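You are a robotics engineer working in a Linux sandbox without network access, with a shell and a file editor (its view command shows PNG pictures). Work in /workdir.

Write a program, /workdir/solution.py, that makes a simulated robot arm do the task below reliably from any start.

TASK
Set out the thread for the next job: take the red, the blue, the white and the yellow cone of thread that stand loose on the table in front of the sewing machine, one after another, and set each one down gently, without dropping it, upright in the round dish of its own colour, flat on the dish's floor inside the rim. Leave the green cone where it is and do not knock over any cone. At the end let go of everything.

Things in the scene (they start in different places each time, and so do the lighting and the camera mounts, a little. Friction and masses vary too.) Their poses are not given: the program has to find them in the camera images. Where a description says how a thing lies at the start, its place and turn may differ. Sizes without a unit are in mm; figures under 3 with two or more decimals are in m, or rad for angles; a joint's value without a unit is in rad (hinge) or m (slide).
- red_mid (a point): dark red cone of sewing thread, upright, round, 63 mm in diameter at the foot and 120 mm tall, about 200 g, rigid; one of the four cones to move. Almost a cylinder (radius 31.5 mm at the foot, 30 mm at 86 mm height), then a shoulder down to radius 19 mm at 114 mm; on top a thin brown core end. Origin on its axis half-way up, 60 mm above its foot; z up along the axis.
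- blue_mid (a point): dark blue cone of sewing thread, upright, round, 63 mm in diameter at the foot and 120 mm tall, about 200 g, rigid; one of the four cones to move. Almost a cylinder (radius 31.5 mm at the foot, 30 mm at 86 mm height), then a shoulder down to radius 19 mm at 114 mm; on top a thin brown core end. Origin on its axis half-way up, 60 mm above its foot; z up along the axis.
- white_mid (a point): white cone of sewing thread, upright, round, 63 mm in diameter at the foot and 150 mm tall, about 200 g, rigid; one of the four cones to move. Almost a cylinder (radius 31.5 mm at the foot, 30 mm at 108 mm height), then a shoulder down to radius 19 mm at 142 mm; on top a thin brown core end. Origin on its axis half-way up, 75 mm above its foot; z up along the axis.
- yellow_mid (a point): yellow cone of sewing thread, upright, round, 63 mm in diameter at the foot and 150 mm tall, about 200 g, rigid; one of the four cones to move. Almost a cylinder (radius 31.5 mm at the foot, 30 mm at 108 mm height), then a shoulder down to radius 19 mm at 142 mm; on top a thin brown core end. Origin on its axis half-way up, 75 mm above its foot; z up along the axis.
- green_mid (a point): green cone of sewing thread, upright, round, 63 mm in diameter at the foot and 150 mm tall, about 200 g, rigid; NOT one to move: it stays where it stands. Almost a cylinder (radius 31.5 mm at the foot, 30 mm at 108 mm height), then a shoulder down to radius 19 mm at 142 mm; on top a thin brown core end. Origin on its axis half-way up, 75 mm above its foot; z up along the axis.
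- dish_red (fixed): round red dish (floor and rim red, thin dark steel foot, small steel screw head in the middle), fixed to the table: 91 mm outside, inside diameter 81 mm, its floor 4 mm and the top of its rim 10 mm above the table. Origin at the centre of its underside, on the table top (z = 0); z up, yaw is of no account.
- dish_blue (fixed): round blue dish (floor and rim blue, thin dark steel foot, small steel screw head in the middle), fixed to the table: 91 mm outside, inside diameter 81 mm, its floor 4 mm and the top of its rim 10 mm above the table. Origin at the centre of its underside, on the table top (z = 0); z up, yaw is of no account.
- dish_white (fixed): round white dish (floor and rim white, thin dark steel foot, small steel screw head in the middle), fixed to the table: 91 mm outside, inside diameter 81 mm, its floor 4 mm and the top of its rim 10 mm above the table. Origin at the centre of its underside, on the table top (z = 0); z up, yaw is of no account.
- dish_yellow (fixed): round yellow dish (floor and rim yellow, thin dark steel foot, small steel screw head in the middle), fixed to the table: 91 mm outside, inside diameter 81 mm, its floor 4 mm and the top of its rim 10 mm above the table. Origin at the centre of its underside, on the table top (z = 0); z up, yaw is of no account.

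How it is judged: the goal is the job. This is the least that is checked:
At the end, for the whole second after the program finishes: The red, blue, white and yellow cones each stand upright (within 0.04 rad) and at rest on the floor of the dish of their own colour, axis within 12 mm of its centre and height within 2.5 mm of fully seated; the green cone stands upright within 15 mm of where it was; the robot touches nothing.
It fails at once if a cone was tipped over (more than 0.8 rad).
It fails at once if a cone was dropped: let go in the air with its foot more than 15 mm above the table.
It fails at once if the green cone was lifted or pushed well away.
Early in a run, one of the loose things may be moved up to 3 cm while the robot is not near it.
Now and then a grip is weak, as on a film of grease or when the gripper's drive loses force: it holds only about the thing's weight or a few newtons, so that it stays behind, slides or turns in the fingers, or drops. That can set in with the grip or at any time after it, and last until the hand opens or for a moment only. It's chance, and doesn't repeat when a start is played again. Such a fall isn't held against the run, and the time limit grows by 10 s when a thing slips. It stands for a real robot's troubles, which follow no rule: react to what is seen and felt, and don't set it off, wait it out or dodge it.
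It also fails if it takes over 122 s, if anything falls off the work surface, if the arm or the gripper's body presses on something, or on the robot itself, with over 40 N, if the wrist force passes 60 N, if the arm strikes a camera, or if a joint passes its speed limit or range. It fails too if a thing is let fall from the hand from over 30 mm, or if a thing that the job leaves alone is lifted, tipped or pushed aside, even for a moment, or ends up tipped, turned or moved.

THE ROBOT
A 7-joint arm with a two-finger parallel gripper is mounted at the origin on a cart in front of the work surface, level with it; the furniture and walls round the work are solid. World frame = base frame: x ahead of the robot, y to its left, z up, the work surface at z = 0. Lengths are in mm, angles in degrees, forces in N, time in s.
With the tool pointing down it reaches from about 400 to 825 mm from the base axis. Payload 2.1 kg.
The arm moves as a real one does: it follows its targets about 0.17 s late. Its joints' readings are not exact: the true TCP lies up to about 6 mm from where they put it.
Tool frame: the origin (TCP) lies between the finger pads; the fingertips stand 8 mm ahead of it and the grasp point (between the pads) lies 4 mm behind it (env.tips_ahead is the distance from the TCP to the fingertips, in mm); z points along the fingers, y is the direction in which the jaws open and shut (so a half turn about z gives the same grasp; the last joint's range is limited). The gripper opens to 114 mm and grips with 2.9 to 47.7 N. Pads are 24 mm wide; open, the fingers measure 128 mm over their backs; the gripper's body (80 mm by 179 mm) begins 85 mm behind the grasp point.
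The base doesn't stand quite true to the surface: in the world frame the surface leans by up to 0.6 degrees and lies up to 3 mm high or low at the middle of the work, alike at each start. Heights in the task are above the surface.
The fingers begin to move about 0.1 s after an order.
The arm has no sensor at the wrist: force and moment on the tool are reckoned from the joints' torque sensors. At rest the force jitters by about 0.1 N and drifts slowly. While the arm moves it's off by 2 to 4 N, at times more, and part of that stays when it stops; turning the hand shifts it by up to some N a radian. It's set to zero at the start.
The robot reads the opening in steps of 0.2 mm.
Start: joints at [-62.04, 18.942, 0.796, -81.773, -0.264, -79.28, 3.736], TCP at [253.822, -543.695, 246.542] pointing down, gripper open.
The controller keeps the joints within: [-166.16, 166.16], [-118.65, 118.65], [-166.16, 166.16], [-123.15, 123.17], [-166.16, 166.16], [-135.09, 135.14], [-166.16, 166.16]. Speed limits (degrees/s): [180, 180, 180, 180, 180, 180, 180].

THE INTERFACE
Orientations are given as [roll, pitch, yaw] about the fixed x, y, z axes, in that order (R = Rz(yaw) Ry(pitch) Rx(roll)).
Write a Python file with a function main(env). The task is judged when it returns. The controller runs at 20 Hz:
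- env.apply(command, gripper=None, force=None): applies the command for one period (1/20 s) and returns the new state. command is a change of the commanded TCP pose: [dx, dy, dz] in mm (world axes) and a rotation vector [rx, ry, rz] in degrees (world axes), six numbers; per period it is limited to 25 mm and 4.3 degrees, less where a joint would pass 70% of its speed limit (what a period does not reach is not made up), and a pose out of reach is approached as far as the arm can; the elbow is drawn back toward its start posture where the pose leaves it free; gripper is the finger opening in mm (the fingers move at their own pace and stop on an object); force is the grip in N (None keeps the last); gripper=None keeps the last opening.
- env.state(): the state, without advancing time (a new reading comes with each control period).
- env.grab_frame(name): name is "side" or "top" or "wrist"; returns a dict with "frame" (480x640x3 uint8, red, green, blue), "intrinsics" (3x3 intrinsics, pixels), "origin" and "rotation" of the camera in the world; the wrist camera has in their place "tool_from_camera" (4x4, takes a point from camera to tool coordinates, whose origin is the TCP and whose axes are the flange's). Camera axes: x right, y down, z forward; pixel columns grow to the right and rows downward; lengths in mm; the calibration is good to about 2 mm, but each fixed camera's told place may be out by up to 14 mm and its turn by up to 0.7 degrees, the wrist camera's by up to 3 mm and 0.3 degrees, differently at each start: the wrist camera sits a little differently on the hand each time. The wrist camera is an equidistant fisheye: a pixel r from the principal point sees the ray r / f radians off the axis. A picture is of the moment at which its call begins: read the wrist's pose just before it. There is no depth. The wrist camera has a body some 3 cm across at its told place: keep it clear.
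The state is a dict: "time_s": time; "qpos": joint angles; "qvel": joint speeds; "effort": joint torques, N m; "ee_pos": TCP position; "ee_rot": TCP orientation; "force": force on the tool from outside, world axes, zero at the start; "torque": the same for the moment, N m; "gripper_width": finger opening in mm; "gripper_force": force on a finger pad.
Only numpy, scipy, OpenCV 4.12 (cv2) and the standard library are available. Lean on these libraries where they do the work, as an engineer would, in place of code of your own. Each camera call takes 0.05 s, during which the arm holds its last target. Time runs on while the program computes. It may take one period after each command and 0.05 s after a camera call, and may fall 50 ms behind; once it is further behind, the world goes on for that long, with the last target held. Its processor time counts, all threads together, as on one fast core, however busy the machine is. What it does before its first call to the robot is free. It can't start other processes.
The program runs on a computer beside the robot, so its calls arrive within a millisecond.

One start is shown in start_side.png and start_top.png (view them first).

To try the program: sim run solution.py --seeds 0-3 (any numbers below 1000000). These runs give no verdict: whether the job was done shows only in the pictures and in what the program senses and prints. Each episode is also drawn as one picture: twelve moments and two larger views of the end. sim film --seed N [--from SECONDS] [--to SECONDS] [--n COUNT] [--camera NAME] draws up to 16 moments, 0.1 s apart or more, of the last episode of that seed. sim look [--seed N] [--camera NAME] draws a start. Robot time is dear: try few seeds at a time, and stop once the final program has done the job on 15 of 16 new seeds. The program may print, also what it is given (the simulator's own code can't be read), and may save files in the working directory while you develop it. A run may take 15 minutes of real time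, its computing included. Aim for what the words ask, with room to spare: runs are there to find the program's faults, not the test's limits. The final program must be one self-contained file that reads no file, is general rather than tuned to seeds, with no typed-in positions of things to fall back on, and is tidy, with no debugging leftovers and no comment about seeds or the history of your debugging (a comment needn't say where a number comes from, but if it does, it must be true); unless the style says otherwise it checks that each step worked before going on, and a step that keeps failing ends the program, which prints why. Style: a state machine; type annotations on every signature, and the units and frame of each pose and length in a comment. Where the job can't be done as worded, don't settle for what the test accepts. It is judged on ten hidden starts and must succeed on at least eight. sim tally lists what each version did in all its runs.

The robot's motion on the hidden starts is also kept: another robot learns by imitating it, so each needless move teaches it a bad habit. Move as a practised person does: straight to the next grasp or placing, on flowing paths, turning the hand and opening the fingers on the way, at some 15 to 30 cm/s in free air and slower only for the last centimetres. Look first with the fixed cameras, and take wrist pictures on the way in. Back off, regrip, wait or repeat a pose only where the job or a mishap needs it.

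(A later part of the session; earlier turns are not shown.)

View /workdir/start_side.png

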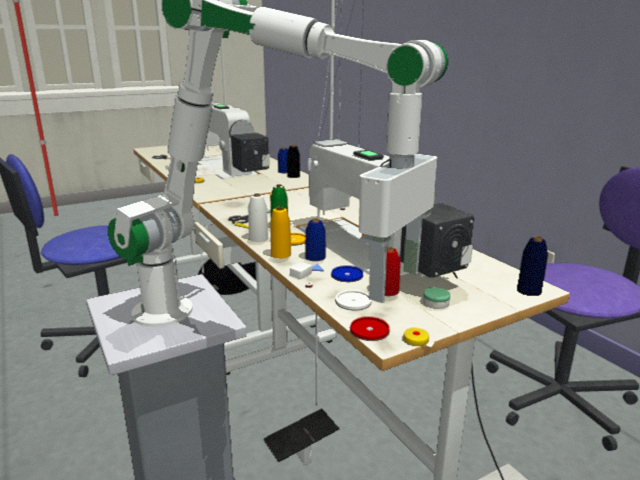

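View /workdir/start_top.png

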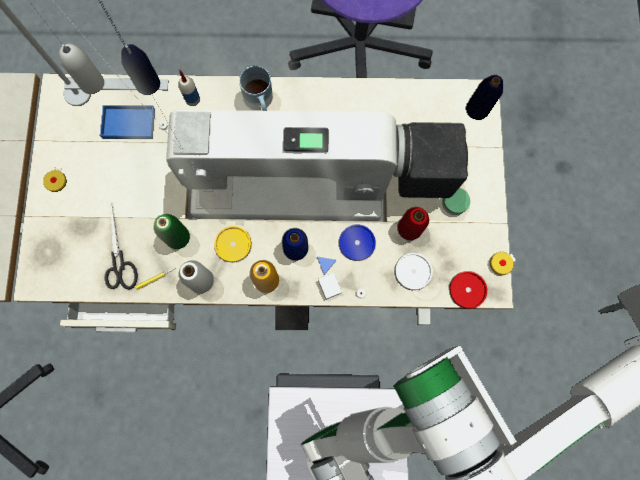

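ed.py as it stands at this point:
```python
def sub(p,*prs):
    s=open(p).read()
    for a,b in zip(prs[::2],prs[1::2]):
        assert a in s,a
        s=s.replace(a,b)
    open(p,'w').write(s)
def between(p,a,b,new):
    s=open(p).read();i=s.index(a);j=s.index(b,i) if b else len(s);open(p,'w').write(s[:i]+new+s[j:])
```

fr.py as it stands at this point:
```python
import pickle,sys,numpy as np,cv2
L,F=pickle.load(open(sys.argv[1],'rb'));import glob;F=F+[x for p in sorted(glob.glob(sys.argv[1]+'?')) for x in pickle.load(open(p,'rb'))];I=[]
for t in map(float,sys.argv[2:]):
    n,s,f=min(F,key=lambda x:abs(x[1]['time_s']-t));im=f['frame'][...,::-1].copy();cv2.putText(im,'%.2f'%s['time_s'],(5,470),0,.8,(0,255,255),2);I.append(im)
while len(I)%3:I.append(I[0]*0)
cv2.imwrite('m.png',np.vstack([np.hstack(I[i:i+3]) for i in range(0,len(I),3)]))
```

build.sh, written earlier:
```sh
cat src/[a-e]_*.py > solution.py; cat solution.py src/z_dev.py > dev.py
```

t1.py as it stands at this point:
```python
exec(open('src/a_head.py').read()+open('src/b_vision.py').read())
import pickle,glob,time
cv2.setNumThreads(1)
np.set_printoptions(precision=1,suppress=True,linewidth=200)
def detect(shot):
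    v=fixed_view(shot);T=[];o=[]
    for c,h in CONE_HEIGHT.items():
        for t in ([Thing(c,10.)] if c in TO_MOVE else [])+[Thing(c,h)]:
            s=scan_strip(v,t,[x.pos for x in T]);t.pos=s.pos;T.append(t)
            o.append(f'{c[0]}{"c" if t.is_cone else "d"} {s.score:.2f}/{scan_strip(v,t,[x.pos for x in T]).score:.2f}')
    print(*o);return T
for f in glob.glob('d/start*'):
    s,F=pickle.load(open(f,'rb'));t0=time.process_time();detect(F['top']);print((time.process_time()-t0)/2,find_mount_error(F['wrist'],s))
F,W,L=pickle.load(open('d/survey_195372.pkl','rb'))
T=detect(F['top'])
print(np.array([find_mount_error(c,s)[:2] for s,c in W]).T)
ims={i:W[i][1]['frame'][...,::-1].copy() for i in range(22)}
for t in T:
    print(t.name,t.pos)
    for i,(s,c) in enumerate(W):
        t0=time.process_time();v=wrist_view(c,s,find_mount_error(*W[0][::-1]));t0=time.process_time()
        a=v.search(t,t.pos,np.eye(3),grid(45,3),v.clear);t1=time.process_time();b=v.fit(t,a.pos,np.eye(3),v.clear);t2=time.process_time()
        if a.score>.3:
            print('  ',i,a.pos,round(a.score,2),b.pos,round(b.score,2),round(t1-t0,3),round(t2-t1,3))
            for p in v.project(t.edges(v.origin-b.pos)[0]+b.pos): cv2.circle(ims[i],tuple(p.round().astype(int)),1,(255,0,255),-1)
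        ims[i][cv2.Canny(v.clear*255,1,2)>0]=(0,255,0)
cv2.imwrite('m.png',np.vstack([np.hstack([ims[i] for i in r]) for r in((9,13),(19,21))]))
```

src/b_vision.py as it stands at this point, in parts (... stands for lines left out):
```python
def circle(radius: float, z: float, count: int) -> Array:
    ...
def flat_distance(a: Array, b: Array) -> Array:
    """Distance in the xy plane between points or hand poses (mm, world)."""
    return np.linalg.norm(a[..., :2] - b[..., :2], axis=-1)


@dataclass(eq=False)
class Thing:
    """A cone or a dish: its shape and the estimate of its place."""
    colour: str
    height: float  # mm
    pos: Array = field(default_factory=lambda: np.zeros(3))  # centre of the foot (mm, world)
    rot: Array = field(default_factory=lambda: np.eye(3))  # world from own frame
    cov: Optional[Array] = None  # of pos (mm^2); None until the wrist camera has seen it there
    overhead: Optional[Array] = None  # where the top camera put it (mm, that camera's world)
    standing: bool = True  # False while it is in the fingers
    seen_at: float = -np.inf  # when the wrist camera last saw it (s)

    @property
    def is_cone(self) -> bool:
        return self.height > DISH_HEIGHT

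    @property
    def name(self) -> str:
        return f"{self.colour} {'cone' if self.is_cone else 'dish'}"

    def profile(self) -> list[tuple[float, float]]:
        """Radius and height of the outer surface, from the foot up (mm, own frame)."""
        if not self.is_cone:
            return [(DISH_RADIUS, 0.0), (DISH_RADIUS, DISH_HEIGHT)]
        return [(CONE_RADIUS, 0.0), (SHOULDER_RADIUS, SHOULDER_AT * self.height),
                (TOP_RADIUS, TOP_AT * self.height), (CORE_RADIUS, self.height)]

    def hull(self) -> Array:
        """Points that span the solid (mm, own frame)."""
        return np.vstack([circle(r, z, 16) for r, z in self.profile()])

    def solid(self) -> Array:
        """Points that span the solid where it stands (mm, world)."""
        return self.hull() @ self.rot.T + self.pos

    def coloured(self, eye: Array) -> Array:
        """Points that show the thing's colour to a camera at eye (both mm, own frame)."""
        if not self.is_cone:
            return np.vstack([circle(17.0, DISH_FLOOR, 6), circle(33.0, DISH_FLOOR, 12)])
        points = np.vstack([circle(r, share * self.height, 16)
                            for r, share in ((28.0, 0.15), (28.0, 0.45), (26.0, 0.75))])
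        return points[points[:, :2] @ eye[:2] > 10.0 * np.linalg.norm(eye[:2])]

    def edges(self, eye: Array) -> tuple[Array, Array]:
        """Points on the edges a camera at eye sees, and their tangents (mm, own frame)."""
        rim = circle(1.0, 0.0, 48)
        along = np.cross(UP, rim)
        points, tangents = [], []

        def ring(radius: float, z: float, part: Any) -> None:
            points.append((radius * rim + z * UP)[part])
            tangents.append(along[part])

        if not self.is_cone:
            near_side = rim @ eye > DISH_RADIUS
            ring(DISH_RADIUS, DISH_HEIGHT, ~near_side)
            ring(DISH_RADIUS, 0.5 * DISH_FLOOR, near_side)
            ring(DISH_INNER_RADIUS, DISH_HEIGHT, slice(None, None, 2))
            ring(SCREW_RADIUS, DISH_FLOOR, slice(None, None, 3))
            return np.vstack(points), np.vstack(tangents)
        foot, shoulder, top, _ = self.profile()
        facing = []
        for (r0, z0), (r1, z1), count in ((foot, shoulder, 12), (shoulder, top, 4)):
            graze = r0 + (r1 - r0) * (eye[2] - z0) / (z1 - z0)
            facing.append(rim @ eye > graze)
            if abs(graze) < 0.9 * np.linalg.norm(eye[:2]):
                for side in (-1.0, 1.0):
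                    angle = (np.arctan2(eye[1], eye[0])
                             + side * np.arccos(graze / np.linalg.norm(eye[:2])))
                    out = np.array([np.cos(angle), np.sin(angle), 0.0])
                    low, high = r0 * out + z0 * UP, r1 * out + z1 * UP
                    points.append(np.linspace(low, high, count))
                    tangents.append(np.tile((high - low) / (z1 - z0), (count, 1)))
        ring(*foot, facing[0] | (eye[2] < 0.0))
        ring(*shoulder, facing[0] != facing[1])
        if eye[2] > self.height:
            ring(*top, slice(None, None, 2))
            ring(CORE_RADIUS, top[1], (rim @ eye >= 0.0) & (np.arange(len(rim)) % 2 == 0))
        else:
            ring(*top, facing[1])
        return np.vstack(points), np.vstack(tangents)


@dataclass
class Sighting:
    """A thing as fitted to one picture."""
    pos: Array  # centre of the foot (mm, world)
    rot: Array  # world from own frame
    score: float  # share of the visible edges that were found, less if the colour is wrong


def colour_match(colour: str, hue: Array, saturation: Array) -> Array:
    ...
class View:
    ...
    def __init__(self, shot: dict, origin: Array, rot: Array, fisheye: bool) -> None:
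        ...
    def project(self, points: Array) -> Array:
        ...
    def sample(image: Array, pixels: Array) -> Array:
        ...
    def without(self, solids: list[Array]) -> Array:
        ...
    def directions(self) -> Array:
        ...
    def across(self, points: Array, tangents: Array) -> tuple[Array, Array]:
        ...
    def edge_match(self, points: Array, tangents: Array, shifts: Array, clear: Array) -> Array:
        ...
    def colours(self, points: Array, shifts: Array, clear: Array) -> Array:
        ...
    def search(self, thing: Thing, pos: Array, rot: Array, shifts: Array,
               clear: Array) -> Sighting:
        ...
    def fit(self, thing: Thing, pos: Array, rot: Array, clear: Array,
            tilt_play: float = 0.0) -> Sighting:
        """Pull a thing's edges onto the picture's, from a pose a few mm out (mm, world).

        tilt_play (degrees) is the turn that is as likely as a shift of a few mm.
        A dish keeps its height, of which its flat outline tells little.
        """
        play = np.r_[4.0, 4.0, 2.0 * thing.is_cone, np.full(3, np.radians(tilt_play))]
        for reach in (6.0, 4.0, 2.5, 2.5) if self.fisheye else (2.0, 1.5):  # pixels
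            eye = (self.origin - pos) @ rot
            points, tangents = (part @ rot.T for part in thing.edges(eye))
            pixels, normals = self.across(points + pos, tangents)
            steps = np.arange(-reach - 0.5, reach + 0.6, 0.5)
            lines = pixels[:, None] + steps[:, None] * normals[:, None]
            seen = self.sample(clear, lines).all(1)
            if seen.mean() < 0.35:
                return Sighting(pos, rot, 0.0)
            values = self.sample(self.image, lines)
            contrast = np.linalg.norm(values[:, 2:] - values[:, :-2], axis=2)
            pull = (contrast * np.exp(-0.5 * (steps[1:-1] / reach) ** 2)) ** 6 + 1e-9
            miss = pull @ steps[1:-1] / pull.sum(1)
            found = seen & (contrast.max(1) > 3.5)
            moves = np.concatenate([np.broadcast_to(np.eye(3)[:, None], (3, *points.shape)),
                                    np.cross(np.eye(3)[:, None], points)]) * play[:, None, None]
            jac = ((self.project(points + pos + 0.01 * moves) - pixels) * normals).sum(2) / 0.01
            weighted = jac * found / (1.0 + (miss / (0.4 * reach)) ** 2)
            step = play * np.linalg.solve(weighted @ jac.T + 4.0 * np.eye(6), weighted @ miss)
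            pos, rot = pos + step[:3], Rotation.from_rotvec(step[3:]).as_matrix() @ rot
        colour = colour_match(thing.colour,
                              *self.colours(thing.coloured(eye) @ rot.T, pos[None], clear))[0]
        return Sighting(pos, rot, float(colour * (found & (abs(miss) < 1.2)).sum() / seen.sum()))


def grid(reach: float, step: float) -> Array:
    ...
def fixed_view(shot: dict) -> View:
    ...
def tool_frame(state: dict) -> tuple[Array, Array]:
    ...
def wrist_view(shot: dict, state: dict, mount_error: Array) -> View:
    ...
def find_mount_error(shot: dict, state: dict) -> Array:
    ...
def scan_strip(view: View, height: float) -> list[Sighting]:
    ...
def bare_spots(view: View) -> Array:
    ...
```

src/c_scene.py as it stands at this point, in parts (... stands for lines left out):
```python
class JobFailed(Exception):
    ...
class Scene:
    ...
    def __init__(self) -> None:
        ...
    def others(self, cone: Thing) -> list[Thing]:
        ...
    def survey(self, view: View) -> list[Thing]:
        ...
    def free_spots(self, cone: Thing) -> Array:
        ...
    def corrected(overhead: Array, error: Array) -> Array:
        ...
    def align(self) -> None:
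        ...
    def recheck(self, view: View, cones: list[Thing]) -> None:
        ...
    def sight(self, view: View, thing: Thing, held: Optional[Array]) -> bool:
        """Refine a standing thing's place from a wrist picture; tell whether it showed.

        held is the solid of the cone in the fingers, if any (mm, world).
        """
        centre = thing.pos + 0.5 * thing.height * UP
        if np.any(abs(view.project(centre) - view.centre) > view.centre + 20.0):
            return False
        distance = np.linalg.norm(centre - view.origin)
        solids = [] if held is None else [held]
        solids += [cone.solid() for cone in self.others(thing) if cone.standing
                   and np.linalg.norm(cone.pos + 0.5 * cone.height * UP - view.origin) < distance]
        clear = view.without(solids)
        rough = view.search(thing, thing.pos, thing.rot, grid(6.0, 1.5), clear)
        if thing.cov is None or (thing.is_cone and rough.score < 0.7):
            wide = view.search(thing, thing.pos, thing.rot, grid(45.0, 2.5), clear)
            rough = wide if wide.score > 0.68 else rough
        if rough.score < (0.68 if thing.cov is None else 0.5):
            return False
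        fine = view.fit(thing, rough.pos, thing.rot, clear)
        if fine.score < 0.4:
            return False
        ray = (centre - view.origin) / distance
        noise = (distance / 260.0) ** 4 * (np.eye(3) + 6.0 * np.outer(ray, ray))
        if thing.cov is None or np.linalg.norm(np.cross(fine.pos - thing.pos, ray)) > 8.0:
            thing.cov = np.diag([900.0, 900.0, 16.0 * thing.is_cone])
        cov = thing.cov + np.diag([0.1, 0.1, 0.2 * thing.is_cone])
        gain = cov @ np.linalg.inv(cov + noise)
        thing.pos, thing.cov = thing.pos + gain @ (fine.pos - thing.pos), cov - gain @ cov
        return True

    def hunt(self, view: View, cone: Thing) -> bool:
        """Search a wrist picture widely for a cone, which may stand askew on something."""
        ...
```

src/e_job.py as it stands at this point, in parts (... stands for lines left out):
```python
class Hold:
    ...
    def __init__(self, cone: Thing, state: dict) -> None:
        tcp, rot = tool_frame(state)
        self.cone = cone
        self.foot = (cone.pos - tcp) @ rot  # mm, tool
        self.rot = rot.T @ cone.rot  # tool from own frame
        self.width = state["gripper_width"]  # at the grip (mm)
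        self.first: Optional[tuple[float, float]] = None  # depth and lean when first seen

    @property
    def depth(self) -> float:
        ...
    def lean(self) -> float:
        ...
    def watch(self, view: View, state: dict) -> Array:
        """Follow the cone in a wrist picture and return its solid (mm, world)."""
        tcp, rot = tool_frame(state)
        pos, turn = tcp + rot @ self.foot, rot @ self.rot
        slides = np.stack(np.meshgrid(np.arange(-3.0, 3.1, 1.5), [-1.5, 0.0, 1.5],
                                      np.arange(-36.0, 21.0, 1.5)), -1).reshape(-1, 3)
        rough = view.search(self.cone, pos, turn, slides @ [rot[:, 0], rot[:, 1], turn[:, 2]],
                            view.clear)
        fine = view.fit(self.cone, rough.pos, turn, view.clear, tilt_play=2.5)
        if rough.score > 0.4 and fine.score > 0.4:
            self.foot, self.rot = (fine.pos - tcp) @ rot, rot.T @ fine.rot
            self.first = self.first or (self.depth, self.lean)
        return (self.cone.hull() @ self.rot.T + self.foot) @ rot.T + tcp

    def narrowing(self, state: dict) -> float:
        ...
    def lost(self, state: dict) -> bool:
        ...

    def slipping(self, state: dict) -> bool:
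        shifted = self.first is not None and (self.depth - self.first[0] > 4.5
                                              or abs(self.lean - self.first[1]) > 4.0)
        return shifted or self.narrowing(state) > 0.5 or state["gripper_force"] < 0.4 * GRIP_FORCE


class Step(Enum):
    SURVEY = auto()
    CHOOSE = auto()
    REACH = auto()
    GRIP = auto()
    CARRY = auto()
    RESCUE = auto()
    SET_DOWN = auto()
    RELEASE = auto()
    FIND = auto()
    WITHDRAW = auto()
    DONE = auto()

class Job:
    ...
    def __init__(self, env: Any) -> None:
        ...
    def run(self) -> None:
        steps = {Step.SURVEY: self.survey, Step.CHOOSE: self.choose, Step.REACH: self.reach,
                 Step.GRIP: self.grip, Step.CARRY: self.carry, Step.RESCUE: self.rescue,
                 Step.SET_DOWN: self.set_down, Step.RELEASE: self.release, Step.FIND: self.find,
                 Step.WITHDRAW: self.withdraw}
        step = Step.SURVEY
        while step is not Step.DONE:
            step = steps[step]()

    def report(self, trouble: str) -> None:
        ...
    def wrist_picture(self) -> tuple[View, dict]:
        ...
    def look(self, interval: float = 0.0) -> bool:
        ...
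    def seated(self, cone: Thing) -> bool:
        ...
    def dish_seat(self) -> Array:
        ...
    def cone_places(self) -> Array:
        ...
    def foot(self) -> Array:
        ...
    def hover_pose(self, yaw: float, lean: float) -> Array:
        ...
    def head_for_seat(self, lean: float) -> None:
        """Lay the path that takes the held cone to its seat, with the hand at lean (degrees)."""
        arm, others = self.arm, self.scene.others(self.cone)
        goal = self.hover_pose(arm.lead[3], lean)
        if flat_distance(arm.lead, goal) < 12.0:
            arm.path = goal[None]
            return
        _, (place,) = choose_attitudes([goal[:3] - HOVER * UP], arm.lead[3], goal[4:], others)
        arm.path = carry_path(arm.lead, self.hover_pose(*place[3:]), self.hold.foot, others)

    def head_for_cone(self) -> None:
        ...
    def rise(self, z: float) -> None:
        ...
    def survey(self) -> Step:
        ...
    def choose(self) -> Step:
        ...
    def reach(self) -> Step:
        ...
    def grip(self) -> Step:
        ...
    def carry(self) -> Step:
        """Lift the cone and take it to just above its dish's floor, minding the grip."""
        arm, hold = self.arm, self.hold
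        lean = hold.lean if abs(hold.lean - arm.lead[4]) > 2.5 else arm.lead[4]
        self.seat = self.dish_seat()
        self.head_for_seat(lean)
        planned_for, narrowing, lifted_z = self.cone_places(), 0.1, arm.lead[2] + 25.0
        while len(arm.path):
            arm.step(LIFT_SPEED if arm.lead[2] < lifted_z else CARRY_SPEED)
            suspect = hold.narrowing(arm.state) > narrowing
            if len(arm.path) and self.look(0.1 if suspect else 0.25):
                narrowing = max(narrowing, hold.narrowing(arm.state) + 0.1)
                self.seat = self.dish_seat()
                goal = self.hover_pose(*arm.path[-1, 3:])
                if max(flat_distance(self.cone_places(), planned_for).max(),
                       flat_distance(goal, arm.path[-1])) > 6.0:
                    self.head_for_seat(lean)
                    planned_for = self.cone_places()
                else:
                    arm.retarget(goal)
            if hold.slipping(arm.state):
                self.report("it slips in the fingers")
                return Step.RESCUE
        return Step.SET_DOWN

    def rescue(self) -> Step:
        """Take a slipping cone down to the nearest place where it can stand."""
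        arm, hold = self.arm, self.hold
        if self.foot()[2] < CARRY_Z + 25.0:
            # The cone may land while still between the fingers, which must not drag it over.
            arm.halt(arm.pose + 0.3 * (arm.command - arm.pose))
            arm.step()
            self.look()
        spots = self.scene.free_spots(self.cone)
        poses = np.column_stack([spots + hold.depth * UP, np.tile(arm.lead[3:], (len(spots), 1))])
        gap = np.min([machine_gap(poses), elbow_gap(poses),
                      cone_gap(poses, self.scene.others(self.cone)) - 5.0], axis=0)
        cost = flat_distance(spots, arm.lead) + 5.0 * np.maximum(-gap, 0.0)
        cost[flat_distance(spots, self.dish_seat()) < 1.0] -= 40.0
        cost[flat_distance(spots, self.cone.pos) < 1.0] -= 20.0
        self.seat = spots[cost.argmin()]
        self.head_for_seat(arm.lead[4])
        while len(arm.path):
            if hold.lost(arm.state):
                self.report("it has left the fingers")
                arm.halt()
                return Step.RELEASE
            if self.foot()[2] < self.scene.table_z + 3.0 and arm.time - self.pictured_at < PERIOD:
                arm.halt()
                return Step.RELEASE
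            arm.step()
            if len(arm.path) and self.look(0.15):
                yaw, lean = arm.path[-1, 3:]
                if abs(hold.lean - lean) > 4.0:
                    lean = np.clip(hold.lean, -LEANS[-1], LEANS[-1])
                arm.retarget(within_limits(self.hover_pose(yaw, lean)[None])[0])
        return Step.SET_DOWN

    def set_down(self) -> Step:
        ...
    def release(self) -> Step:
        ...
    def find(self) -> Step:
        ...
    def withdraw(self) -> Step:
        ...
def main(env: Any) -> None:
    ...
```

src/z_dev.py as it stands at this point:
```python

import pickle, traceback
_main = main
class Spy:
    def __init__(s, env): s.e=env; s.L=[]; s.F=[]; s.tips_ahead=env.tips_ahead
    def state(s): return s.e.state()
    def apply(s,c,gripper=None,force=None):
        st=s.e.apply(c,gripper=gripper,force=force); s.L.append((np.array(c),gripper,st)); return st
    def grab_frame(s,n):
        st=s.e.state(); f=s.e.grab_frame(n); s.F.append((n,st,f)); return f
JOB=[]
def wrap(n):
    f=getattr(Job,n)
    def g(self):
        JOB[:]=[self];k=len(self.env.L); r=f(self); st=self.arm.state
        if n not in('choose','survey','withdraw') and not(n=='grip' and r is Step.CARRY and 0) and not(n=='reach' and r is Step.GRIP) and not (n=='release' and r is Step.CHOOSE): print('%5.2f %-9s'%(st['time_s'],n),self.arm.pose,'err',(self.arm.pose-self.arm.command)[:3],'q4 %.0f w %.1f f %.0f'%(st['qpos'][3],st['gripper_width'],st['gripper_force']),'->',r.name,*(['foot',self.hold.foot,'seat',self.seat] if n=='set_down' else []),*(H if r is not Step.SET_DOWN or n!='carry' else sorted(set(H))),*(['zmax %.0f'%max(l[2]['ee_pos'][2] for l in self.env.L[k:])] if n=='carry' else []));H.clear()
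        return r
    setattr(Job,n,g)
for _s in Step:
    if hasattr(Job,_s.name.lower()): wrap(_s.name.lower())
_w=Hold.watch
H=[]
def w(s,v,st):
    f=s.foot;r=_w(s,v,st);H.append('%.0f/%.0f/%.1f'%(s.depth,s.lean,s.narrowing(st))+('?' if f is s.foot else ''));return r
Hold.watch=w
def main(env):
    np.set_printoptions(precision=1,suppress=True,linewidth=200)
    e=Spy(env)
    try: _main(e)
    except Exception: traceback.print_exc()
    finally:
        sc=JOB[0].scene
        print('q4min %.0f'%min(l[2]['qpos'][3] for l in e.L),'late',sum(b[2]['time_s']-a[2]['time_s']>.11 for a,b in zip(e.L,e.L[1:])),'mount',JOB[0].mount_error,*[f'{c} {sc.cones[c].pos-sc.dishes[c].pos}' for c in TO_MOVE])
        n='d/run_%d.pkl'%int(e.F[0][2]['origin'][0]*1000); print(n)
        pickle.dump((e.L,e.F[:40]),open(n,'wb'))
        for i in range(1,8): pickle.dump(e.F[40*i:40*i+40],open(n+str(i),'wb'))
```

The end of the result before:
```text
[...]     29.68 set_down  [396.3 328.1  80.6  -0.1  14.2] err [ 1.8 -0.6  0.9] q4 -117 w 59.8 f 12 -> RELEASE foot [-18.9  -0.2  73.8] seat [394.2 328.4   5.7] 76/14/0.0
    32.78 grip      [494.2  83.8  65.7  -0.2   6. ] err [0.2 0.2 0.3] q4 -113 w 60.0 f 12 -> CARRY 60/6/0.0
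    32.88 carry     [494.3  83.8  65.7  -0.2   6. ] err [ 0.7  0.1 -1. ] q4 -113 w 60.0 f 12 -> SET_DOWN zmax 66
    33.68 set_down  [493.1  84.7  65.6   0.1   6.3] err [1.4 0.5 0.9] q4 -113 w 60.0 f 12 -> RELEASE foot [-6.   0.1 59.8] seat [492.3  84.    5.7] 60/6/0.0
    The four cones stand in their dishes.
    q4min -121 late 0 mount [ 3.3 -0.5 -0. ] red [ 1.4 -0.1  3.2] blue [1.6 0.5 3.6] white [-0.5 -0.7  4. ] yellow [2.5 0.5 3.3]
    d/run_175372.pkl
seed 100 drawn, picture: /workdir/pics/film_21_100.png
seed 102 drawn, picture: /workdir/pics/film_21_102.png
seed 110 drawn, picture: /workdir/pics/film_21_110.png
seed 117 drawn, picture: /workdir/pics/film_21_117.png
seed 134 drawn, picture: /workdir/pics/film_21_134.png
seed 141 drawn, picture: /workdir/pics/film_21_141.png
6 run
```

```bash
cd /workdir; python3 - <<'E'
from ed import *
sub('src/b_vision.py','less if the colour is wrong\n','less if the colour is wrong\n    visible: float = 1.0  # share of the edges that were in view\n',
'        return Sighting(pos, rot, float(colour * (found & (abs(miss) < 1.2)).sum() / seen.sum()))','        score = colour * (found & (abs(miss) < 1.2)).sum() / seen.sum()\n        return Sighting(pos, rot, float(score), float(seen.mean()))',
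'for reach in (6.0, 4.0, 2.5, 2.5) if self.fisheye else (2.0, 1.5):','for reach in (6.0, 4.0, 2.5, 2.5):')
between('src/c_scene.py','        rough = view.search(thing, thing.pos','        cov = thing.cov +','''        rough = view.search(thing, thing.pos, thing.rot, grid(6.0, 1.5), clear)
        elsewhere = False
        if thing.cov is None or (thing.is_cone and rough.score < 0.7):
            wide = view.search(thing, thing.pos, thing.rot, grid(45.0, 2.5), clear)
            elsewhere = wide.score > 0.66 and (thing.cov is None or wide.score > rough.score + 0.2)
            rough = wide if elsewhere else rough
        if rough.score < (0.66 if thing.cov is None else 0.5):
            return False
        fine = view.fit(thing, rough.pos, thing.rot, clear)
        # A part of an outline can match in the wrong place, so it is no proof of a move.
        if fine.score < 0.4 or fine.visible < (0.7 if elsewhere else 0.55):
            return False
        ray = (centre - view.origin) / distance
        noise = (distance / 260.0 / fine.visible) ** 4 * (np.eye(3) + 6.0 * np.outer(ray, ray))
        if thing.cov is None or elsewhere:
            thing.cov = np.diag([900.0, 900.0, 16.0 * thing.is_cone])
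        elif thing.is_cone and fine.visible > 0.7 and distance < 350.0:
            surprise = max(np.linalg.norm(np.cross(fine.pos - thing.pos, ray)) - 2.0, 0.0)
            thing.cov = thing.cov + np.diag([surprise, surprise, 0.0]) ** 2
''')
between('src/e_job.py','    def lost(','\n\nclass Step','''    def slack(self, state: dict) -> bool:
        return state["gripper_force"] < 0.4 * GRIP_FORCE

    def lost(self, state: dict) -> bool:
        return self.narrowing(state) > SQUEEZE - 0.3 or (not self.in_sight and self.slack(state))

    def slipping(self, state: dict) -> bool:
        shifted = self.first is not None and (self.depth - self.first[0] > 4.0
                                              or abs(self.lean - self.first[1]) > 4.0)
        return shifted or self.narrowing(state) > 0.5 or self.slack(state)
''')
sub('src/e_job.py','when first seen\n','when first seen\n        self.in_sight = True  # whether the last picture showed it in the fingers\n        self.has_slipped = False\n',
'        if rough.score > 0.4 and fine.score > 0.4:','        self.in_sight = rough.score > 0.5 and fine.score > 0.4\n        if self.in_sight:',
'if flat_distance(arm.lead, goal) < 12.0:\n            arm.path = goal[None]\n            return','if flat_distance(arm.lead, goal) < (12.0 if arm.lead[2] > goal[2] + 5.0 else 4.0):\n            arm.path = goal[None]\n            return',
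'planned_for, narrowing, lifted_z = self.cone_places(), 0.1, arm.lead[2] + 25.0','planned_for, narrowing = self.cone_places(), 0.1\n        lifted_z = self.cone.pos[2] + hold.depth + 25.0',
'''                return Step.RESCUE
        return Step.SET_DOWN
''','''                return Step.STEADY
        return Step.SET_DOWN

    def steady(self) -> Step:
        """After a slip, go on if the grip has caught again; otherwise rescue the cone."""
        arm, hold = self.arm, self.hold
        if self.foot()[2] < CARRY_Z + 25.0:
            # The cone may land while still between the fingers, which must not drag it over.
            arm.halt(arm.pose + 0.3 * (arm.command - arm.pose))
        self.look(PERIOD)
        depth, lean = hold.depth, hold.lean
        arm.step(CARRY_SPEED)
        self.look()
        caught = (hold.in_sight and not hold.slack(arm.state)
                  and abs(hold.depth - depth) < 1.0 and abs(hold.lean - lean) < 1.5
                  and self.foot()[2] > self.scene.table_z + DISH_HEIGHT + 4.0)
        if hold.has_slipped or not caught or hold.depth > SHOULDER_AT * self.cone.height - 4.0:
            return Step.RESCUE
        hold.has_slipped, hold.first = True, (hold.depth, hold.lean)
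        hold.width = arm.state["gripper_width"]
        arm.opening = hold.width - SQUEEZE
        return Step.CARRY
''','''        if self.foot()[2] < CARRY_Z + 25.0:
            # The cone may land while still between the fingers, which must not drag it over.
            arm.halt(arm.pose + 0.3 * (arm.command - arm.pose))
            arm.step()
            self.look()
''','','    RESCUE = auto()','    STEADY = auto()\n    RESCUE = auto()',
'''Step.CARRY: self.carry, Step.RESCUE: self.rescue,
                 Step.SET_DOWN: self.set_down, Step.RELEASE: self.release, Step.FIND: self.find,
                 Step.WITHDRAW: self.withdraw}''','''Step.CARRY: self.carry, Step.STEADY: self.steady,
                 Step.RESCUE: self.rescue, Step.SET_DOWN: self.set_down,
                 Step.RELEASE: self.release, Step.FIND: self.find, Step.WITHDRAW: self.withdraw}''')
sub('src/z_dev.py','        st=s.e.apply(','''        if INJECT and JOB:
            j=JOB[0]
            if gripper and gripper>70: s.drop=False
            elif j.hold and j.cone.colour not in s.done and flat_distance(j.arm.pose,j.cone.pos)>s.fr[j.cone.colour]*flat_distance(j.dish_seat(),j.cone.pos):
                s.done.add(j.cone.colour); s.drop=True; print('INJECT',j.arm.time,j.foot())
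            if s.drop: gripper=62
        st=s.e.apply(''','s.e=env;','s.e=env; s.drop=False; s.done=set(); s.fr=dict(zip(TO_MOVE,(.3,.5,.7,.4)));','_main = main','_main = main\nINJECT=0',
"and not(n=='grip' and r is Step.CARRY and 0)","and not(n=='carry' and r is Step.SET_DOWN and not any('?' in h for h in H) and not H.clear())")
E
echo "sed 's/^INJECT=0/INJECT=1/' dev.py > dev_drop.py" >> build.sh; sh build.sh; sim run dev_drop.py --seeds 0,6,7
```

```text
seed 0: ran (39.18 s, 1.18 s of it while the program computed)
  peaks (forces smoothed over 0.04 s; joint_speed as a share of its limit): {'wrist_N': 30.59, 'joint_speed': 0.44}
  printed:
     3.67 grip      [ 496.4 -186.6   59.8    0.     7.9] err [-1.4  0.1 -0.7] q4 -114 w 60.0 f 12 -> CARRY 60/8/0.0
    INJECT 4.5167 [ 464.4 -225.6   35.8]
    4.7 s, red cone: it slips in the fingers
     4.67 carry     [ 441.5 -247.1   96.1    0.1    8.3] err [28.7 23.7  2.6] q4 -114 w 61.2 f 0 -> STEADY 60/8/0.0 59/8/0.0 59/8/0.0 68/8/-1.2 zmax 96
     4.77 steady    [ 427.7 -261.9   97.    -0.7    8.5] err [-4.  -6.7  1.9] q4 -114 w 62.0 f 3 -> RESCUE 95/8/-2.0
     4.77 rescue    [ 427.7 -261.9   97.    -0.7    8.5] err [-4.  -6.7  1.9] q4 -114 w 62.0 f 3 -> RELEASE
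     6.17 grip      [ 439.3 -255.1   60.5  -18.     0.1] err [ 0.7 -0.3  0.2] q4 -109 w 59.8 f 12 -> CARRY 61/0/0.0
     8.07 set_down  [ 379.9 -305.6   64.2   -0.    -0. ] err [-0.2 -0.7  0.9] q4 -111 w 59.8 f 12 -> RELEASE foot [-0.5 -0.1 60.3] seat [ 379.5 -304.8    4.5] 60/0/0.0
    13.32 grip      [518.5 476.5  59.2   0.   -0. ] err [-0.6 -0.9 -0.7] q4 -80 w 60.0 f 12 -> CARRY 59/-0/0.0
    INJECT 14.4167 [452.9 394.2  36.2]
    14.6 s, blue cone: it slips in the fingers
    14.57 carry     [435.9 373.3  95.5   0.3  -0.1] err [14.7 23.1  4.3] q4 -99 w 61.2 f 0 -> STEADY 59/-0/0.0 59/-0/0.0 59/-0/0.0 59/0/0.0 67/-0/-1.2 zmax 95
    14.67 steady    [425.9 360.6  95.    0.4  -0.2] err [-5.6 -5.8  0.8] q4 -101 w 61.8 f 0 -> RESCUE 67/-0/-1.8?
    14.7 s, blue cone: it has left the fingers
    14.67 rescue    [425.9 360.6  95.    0.4  -0.2] err [-5.6 -5.8  0.8] q4 -101 w 61.8 f 0 -> RELEASE
    14.92 release   [430.  366.   95.5   0.7   0. ] err [-1.5 -0.4  1.3] q4 -100 w 70.4 f 0 -> FIND
    15.77 find      [432.  366.4 181.9   0.2  -0. ] err [ 0.5  0.  -8. ] q4 -94 w 102.0 f 0 -> CHOOSE
    17.49 grip      [419.5 354.1  67.1  -0.   -0. ] err [-0.2 -0.6  0.3] q4 -103 w 63.6 f 12 -> CARRY 59/-4/0.0
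    18.74 set_down  [416.5 332.7  66.5  -0.2  -3.8] err [1.4 0.8 0.9] q4 -103 w 63.6 f 12 -> RELEASE foot [ 3.3 -9.6 58.4] seat [415.  341.7   3.9] 59/-3/0.0
    21.34 grip      [396.5 181.6  77.2 -12.    4. ] err [ 0.3 -0.   0.3] q4 -120 w 60.0 f 12 -> CARRY 77/4/0.0
    INJECT 23.4917 [468.1   7.4 144.4]
    23.7 s, white cone: it slips in the fingers
    23.69 carry     [477.8 -12.4 187.1 -16.3   4.3] err [-5.3 21.1 33.5] q4 -105 w 61.8 f 0 -> STEADY 78/4/0.0 78/4/0.0 77/4/0.0 77/4/0.0 77/4/0.0 77/4/0.0 77/4/0.0 77/4/0.0 78/4/0.0 zmax 245
    23.79 steady    [483.  -22.2 171.7 -16.8   4.4] err [-4.4 22.1 34.8] q4 -106 w 62.0 f 0 -> RESCUE 119/4/-1.8 119/4/-2.0?
    23.8 s, white cone: it has left the fingers
    23.79 rescue    [483.  -22.2 171.7 -16.8   4.4] err [-4.4 22.1 34.8] q4 -106 w 62.0 f 0 -> RELEASE
    24.04 release   [503.9 -37.2 158.9 -17.6   6.5] err [16.5  7.  22. ] q4 -106 w 70.4 f 16 -> FIND
    24.74 find      [487.5 -45.3 181.3 -17.7   4. ] err [ 0.  -1.  -8.4] q4 -104 w 102.0 f 0 -> CHOOSE
    25.4 s, white cone: it does not show where it should be
    25.41 reach     [494.7   6.  188.  -17.6   4.5] err [  1.4 -21.5  25.3] q4 -104 w 102.0 f 0 -> FIND
    25.91 find      [492.2  27.9 179.9 -17.9   3.8] err [-1.1  0.4 -9.8] q4 -105 w 102.0 f 0 -> CHOOSE
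    29.1 s, white cone: the fingers have no firm hold of it
    29.05 grip      [515.1 -66.1  85.4   0.   12. ] err [-0.   0.  -0.1] q4 -114 w 50.0 f 0 -> RELEASE
    29.35 release   [515.  -66.1  85.3   0.   12. ] err [-0.   0.  -0.1] q4 -114 w 71.2 f 0 -> FIND
    30.25 find      [514.8 -66.1 182.6   0.   12. ] err [-0.3 -0.  -7.4] q4 -107 w 102.0 f 0 -> CHOOSE
    32.7 s, white cone: the fingers have no firm hold of it
    32.67 grip      [513.2 -62.   84.2   0.   12. ] err [-0. -0. -0.] q4 -115 w 50.0 f 0 -> RELEASE
    34.6 s, white cone: the fingers have no firm hold of it
    34.58 grip      [513.8 -62.1  82.1   0.   12. ] err [-0.  0. -0.] q4 -115 w 50.0 f 0 -> RELEASE
    36.5 s, white cone: the fingers have no firm hold of it
    36.48 grip      [514.1 -62.1  80.6   0.   12. ] err [-0.  0. -0.] q4 -115 w 50.0 f 0 -> RELEASE
    36.77 release   [514.1 -62.1  80.6   0.   12. ] err [ 0. -0. -0.] q4 -115 w 71.2 f 0 -> FIND
    37.67 find      [513.3 -63.1 180.6  -0.1  11.9] err [-0.8 -1.  -9.2] q4 -108 w 102.0 f 0 -> CHOOSE
    Stopped: 6 tries at the white cone; the fingers have no firm hold of it
    q4min -120 late 5 mount [ 2.  -0.5 -0. ] red [-0.5 -0.8  4.4] blue [ 1.9 -3.1  4.8] white [13.4  5.2  5. ] yellow [ -57.6 -149.1   -0.1]
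    d/run_201588.pkl
seed 6: ran (10.55 s, 0.65 s of it while the program computed)
  peaks (forces smoothed over 0.04 s; joint_speed as a share of its limit): {'wrist_N': 2.48, 'joint_speed': 0.34}
  printed:
     5.85 grip      [460.8 338.5  59.5  17.8   5.8] err [-1.8 -1.3 -1.2] q4 -109 w 60.4 f 12 -> CARRY 58/6/0.0
    INJECT 7.25 [498.8 221.4 139.8]
    7.5 s, red cone: it slips in the fingers
     7.45 carry     [494.4 176.4 198.6  10.6   6.1] err [ 4.6 34.7  1.4] q4 -103 w 61.8 f 1 -> STEADY 58/6/0.0 58/6/0.0 58/6/0.0 58/6/0.0 58/6/0.0 58/6/0.0 zmax 199
     7.55 steady    [492.6 156.2 198.4   9.7   6.1] err [ 5.3 35.6  1.6] q4 -104 w 62.0 f 0 -> RESCUE 80/6/-1.4 80/6/-1.6?
    7.5 s, red cone: it has left the fingers
     7.55 rescue    [492.6 156.2 198.4   9.7   6.1] err [ 5.3 35.6  1.6] q4 -104 w 62.0 f 0 -> RELEASE
     7.80 release   [488.  122.1 197.2   8.    6. ] err [0.7 1.5 0.4] q4 -106 w 70.4 f 0 -> FIND
    Stopped: the red cone is nowhere to be seen standing
    q4min -119 late 1 mount [ 1.3 -0.5 -0. ] red [ -3.1 217.6  -0.1] blue [ 87.6 322.3   0.4] white [ -99.9 -326.3    0.1] yellow [ 17.1 536.1  -1.3]
    d/run_176391.pkl
seed 7: ran (25.44 s, 0.64 s of it while the program computed)
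  peaks (forces smoothed over 0.04 s; joint_speed as a share of its limit): {'wrist_N': 9.65, 'joint_speed': 0.46}
  printed:
     5.82 grip      [494.8 406.7  58.5 -36.   -0. ] err [-1.1 -1.5 -1. ] q4 -92 w 59.4 f 12 -> CARRY 58/0/0.0
    INJECT 6.9667 [428.1 319.2  35.6]
    7.2 s, red cone: it slips in the fingers
     7.17 carry     [419.6 273.5  94.7 -32.7  -0. ] err [-2.9 38.5  2.4] q4 -110 w 61.6 f 0 -> STEADY 58/-0/0.0 59/-0/0.0 58/0/0.0 58/-0/0.0 58/0/0.0 zmax 95
     7.27 steady    [422.2 255.1  94.9 -32.6   0.1] err [ 1.6 -4.3  1.2] q4 -111 w 62.0 f 0 -> RESCUE 83/-1/-2.2 83/-1/-2.7?
    7.3 s, red cone: it has left the fingers
     7.27 rescue    [422.2 255.1  94.9 -32.6   0.1] err [ 1.6 -4.3  1.2] q4 -111 w 62.0 f 0 -> RELEASE
     7.52 release   [418.6 263.1  94.8 -32.1  -0.1] err [-2.1  3.8  1. ] q4 -111 w 70.4 f 0 -> FIND
     8.37 find      [420.5 259.6 181.8 -32.7  -0. ] err [-0.2  0.3 -8.1] q4 -104 w 102.0 f 0 -> CHOOSE
     9.82 grip      [429.4 254.2  64.8 -17.9   0.1] err [0.9 0.2 0.2] q4 -111 w 64.1 f 12 -> CARRY 60/0/0.0?
    11.47 carry     [480.9  60.7  92.9 -29.4   0. ] err [-0.5 10.8  9.7] q4 -109 w 63.9 f 11 -> SET_DOWN 60/0/0.2? zmax 95
    11.97 set_down  [481.3  50.   68.7 -30.2  -0.1] err [-0.1  0.6  0.8] q4 -111 w 63.9 f 12 -> RELEASE foot [-1.   0.6 60.2] seat [480.3  49.3   3.4] 60/0/0.2?
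    12.22 release   [483.   50.5  67.7 -30.2   0.2] err [ 1.6  1.1 -0.2] q4 -111 w 72.2 f 0 -> FIND
    13.22 find      [481.4  48.7 184.1 -30.1   0. ] err [-0.  -0.7 -5.9] q4 -103 w 102.0 f 0 -> CHOOSE
    15.02 grip      [494.7 -55.7  60.  -30.1   2. ] err [0.3 0.4 0.3] q4 -111 w 60.0 f 12 -> CARRY 60/2/0.0
    INJECT 15.9667 [459.1 -98.1  35.4]
    16.1 s, blue cone: it slips in the fingers
    16.12 carry     [ 441.5 -118.    95.3   -6.2    2.1] err [14.2 12.7  8.2] q4 -114 w 61.2 f 0 -> STEADY 60/2/0.0 60/2/0.0 60/2/0.0 60/2/0.0 zmax 96
    16.22 steady    [ 433.5 -129.1   92.9   -4.     2.1] err [-3.8 -7.3  0. ] q4 -115 w 61.8 f 0 -> RESCUE 69/2/-1.2 69/2/-1.8?
    16.2 s, blue cone: it has left the fingers
    16.22 rescue    [ 433.5 -129.1   92.9   -4.     2.1] err [-3.8 -7.3  0. ] q4 -115 w 61.8 f 0 -> RELEASE
    18.92 grip      [ 504.  -304.3   76.6    0.    -0.1] err [ 0.1  0.1 -0.4] q4 -95 w 59.2 f 12 -> CARRY 76/0/0.0
    INJECT 21.8667 [429.5 134.3 134. ]
    22.0 s, white cone: it slips in the fingers
    22.02 carry     [424.2 166.3 196.    0.1   0.4] err [  6.6 -30.6  20.1] q4 -109 w 60.8 f 0 -> STEADY 76/0/0.0 76/-0/0.0 76/-0/0.0 76/-0/0.0 76/0/0.0 76/0/0.0 76/0/0.0 76/0/0.0 76/0/0.0 76/0/0.0 76/0/0.0 76/0/0.0 zmax 222
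    22.12 steady    [422.2 182.3 187.6  -0.    0.5] err [  7.8 -33.3  21.6] q4 -109 w 61.8 f 0 -> RESCUE 85/0/-1.6 85/0/-2.7?
    22.1 s, white cone: it has left the fingers
    22.12 rescue    [422.2 182.3 187.6  -0.    0.5] err [  7.8 -33.3  21.6] q4 -109 w 61.8 f 0 -> RELEASE
    22.37 release   [415.6 214.3 170.6   0.1   0.4] err [ 1.3 -1.4  4.6] q4 -110 w 70.4 f 0 -> FIND
    Stopped: the white cone is nowhere to be seen standing
    q4min -116 late 2 mount [ 0.4  1.3 -0. ] red [7.9 2.6 8.4] blue [3.2 1.5 6.7] white [  26.4 -138.4    0.2] yellow [ 79.5 101.3  -0.6]
    d/run_190827.pkl
seed 0 drawn, picture: /workdir/pics/film_24_0.png
seed 6 drawn, picture: /workdir/pics/film_24_6.png
seed 7 drawn, picture: /workdir/pics/film_24_7.png
3 run
```

```bash
cd /workdir; python3 fr.py d/run_201588.pkl 14.9 15.75 17.45 24.0 24.7 30.2; cp m.png a.png; python3 fr.py d/run_190827.pkl 7.5 8.35 9.8 12.2 16.45 25; python3 -c "
import cv2,numpy as np
cv2.imwrite('m.png',cv2.resize(np.vstack([cv2.imread('a.png'),cv2.imread('m.png')]),None,fx=.8,fy=.8,interpolation=cv2.INTER_AREA))
cv2.imwrite('m2.png',np.vstack([cv2.imread(f'pics/film_24_{s}.png')[675:] for s in (0,6,7)]))"
```

View /workdir/m.png

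View /workdir/m2.png

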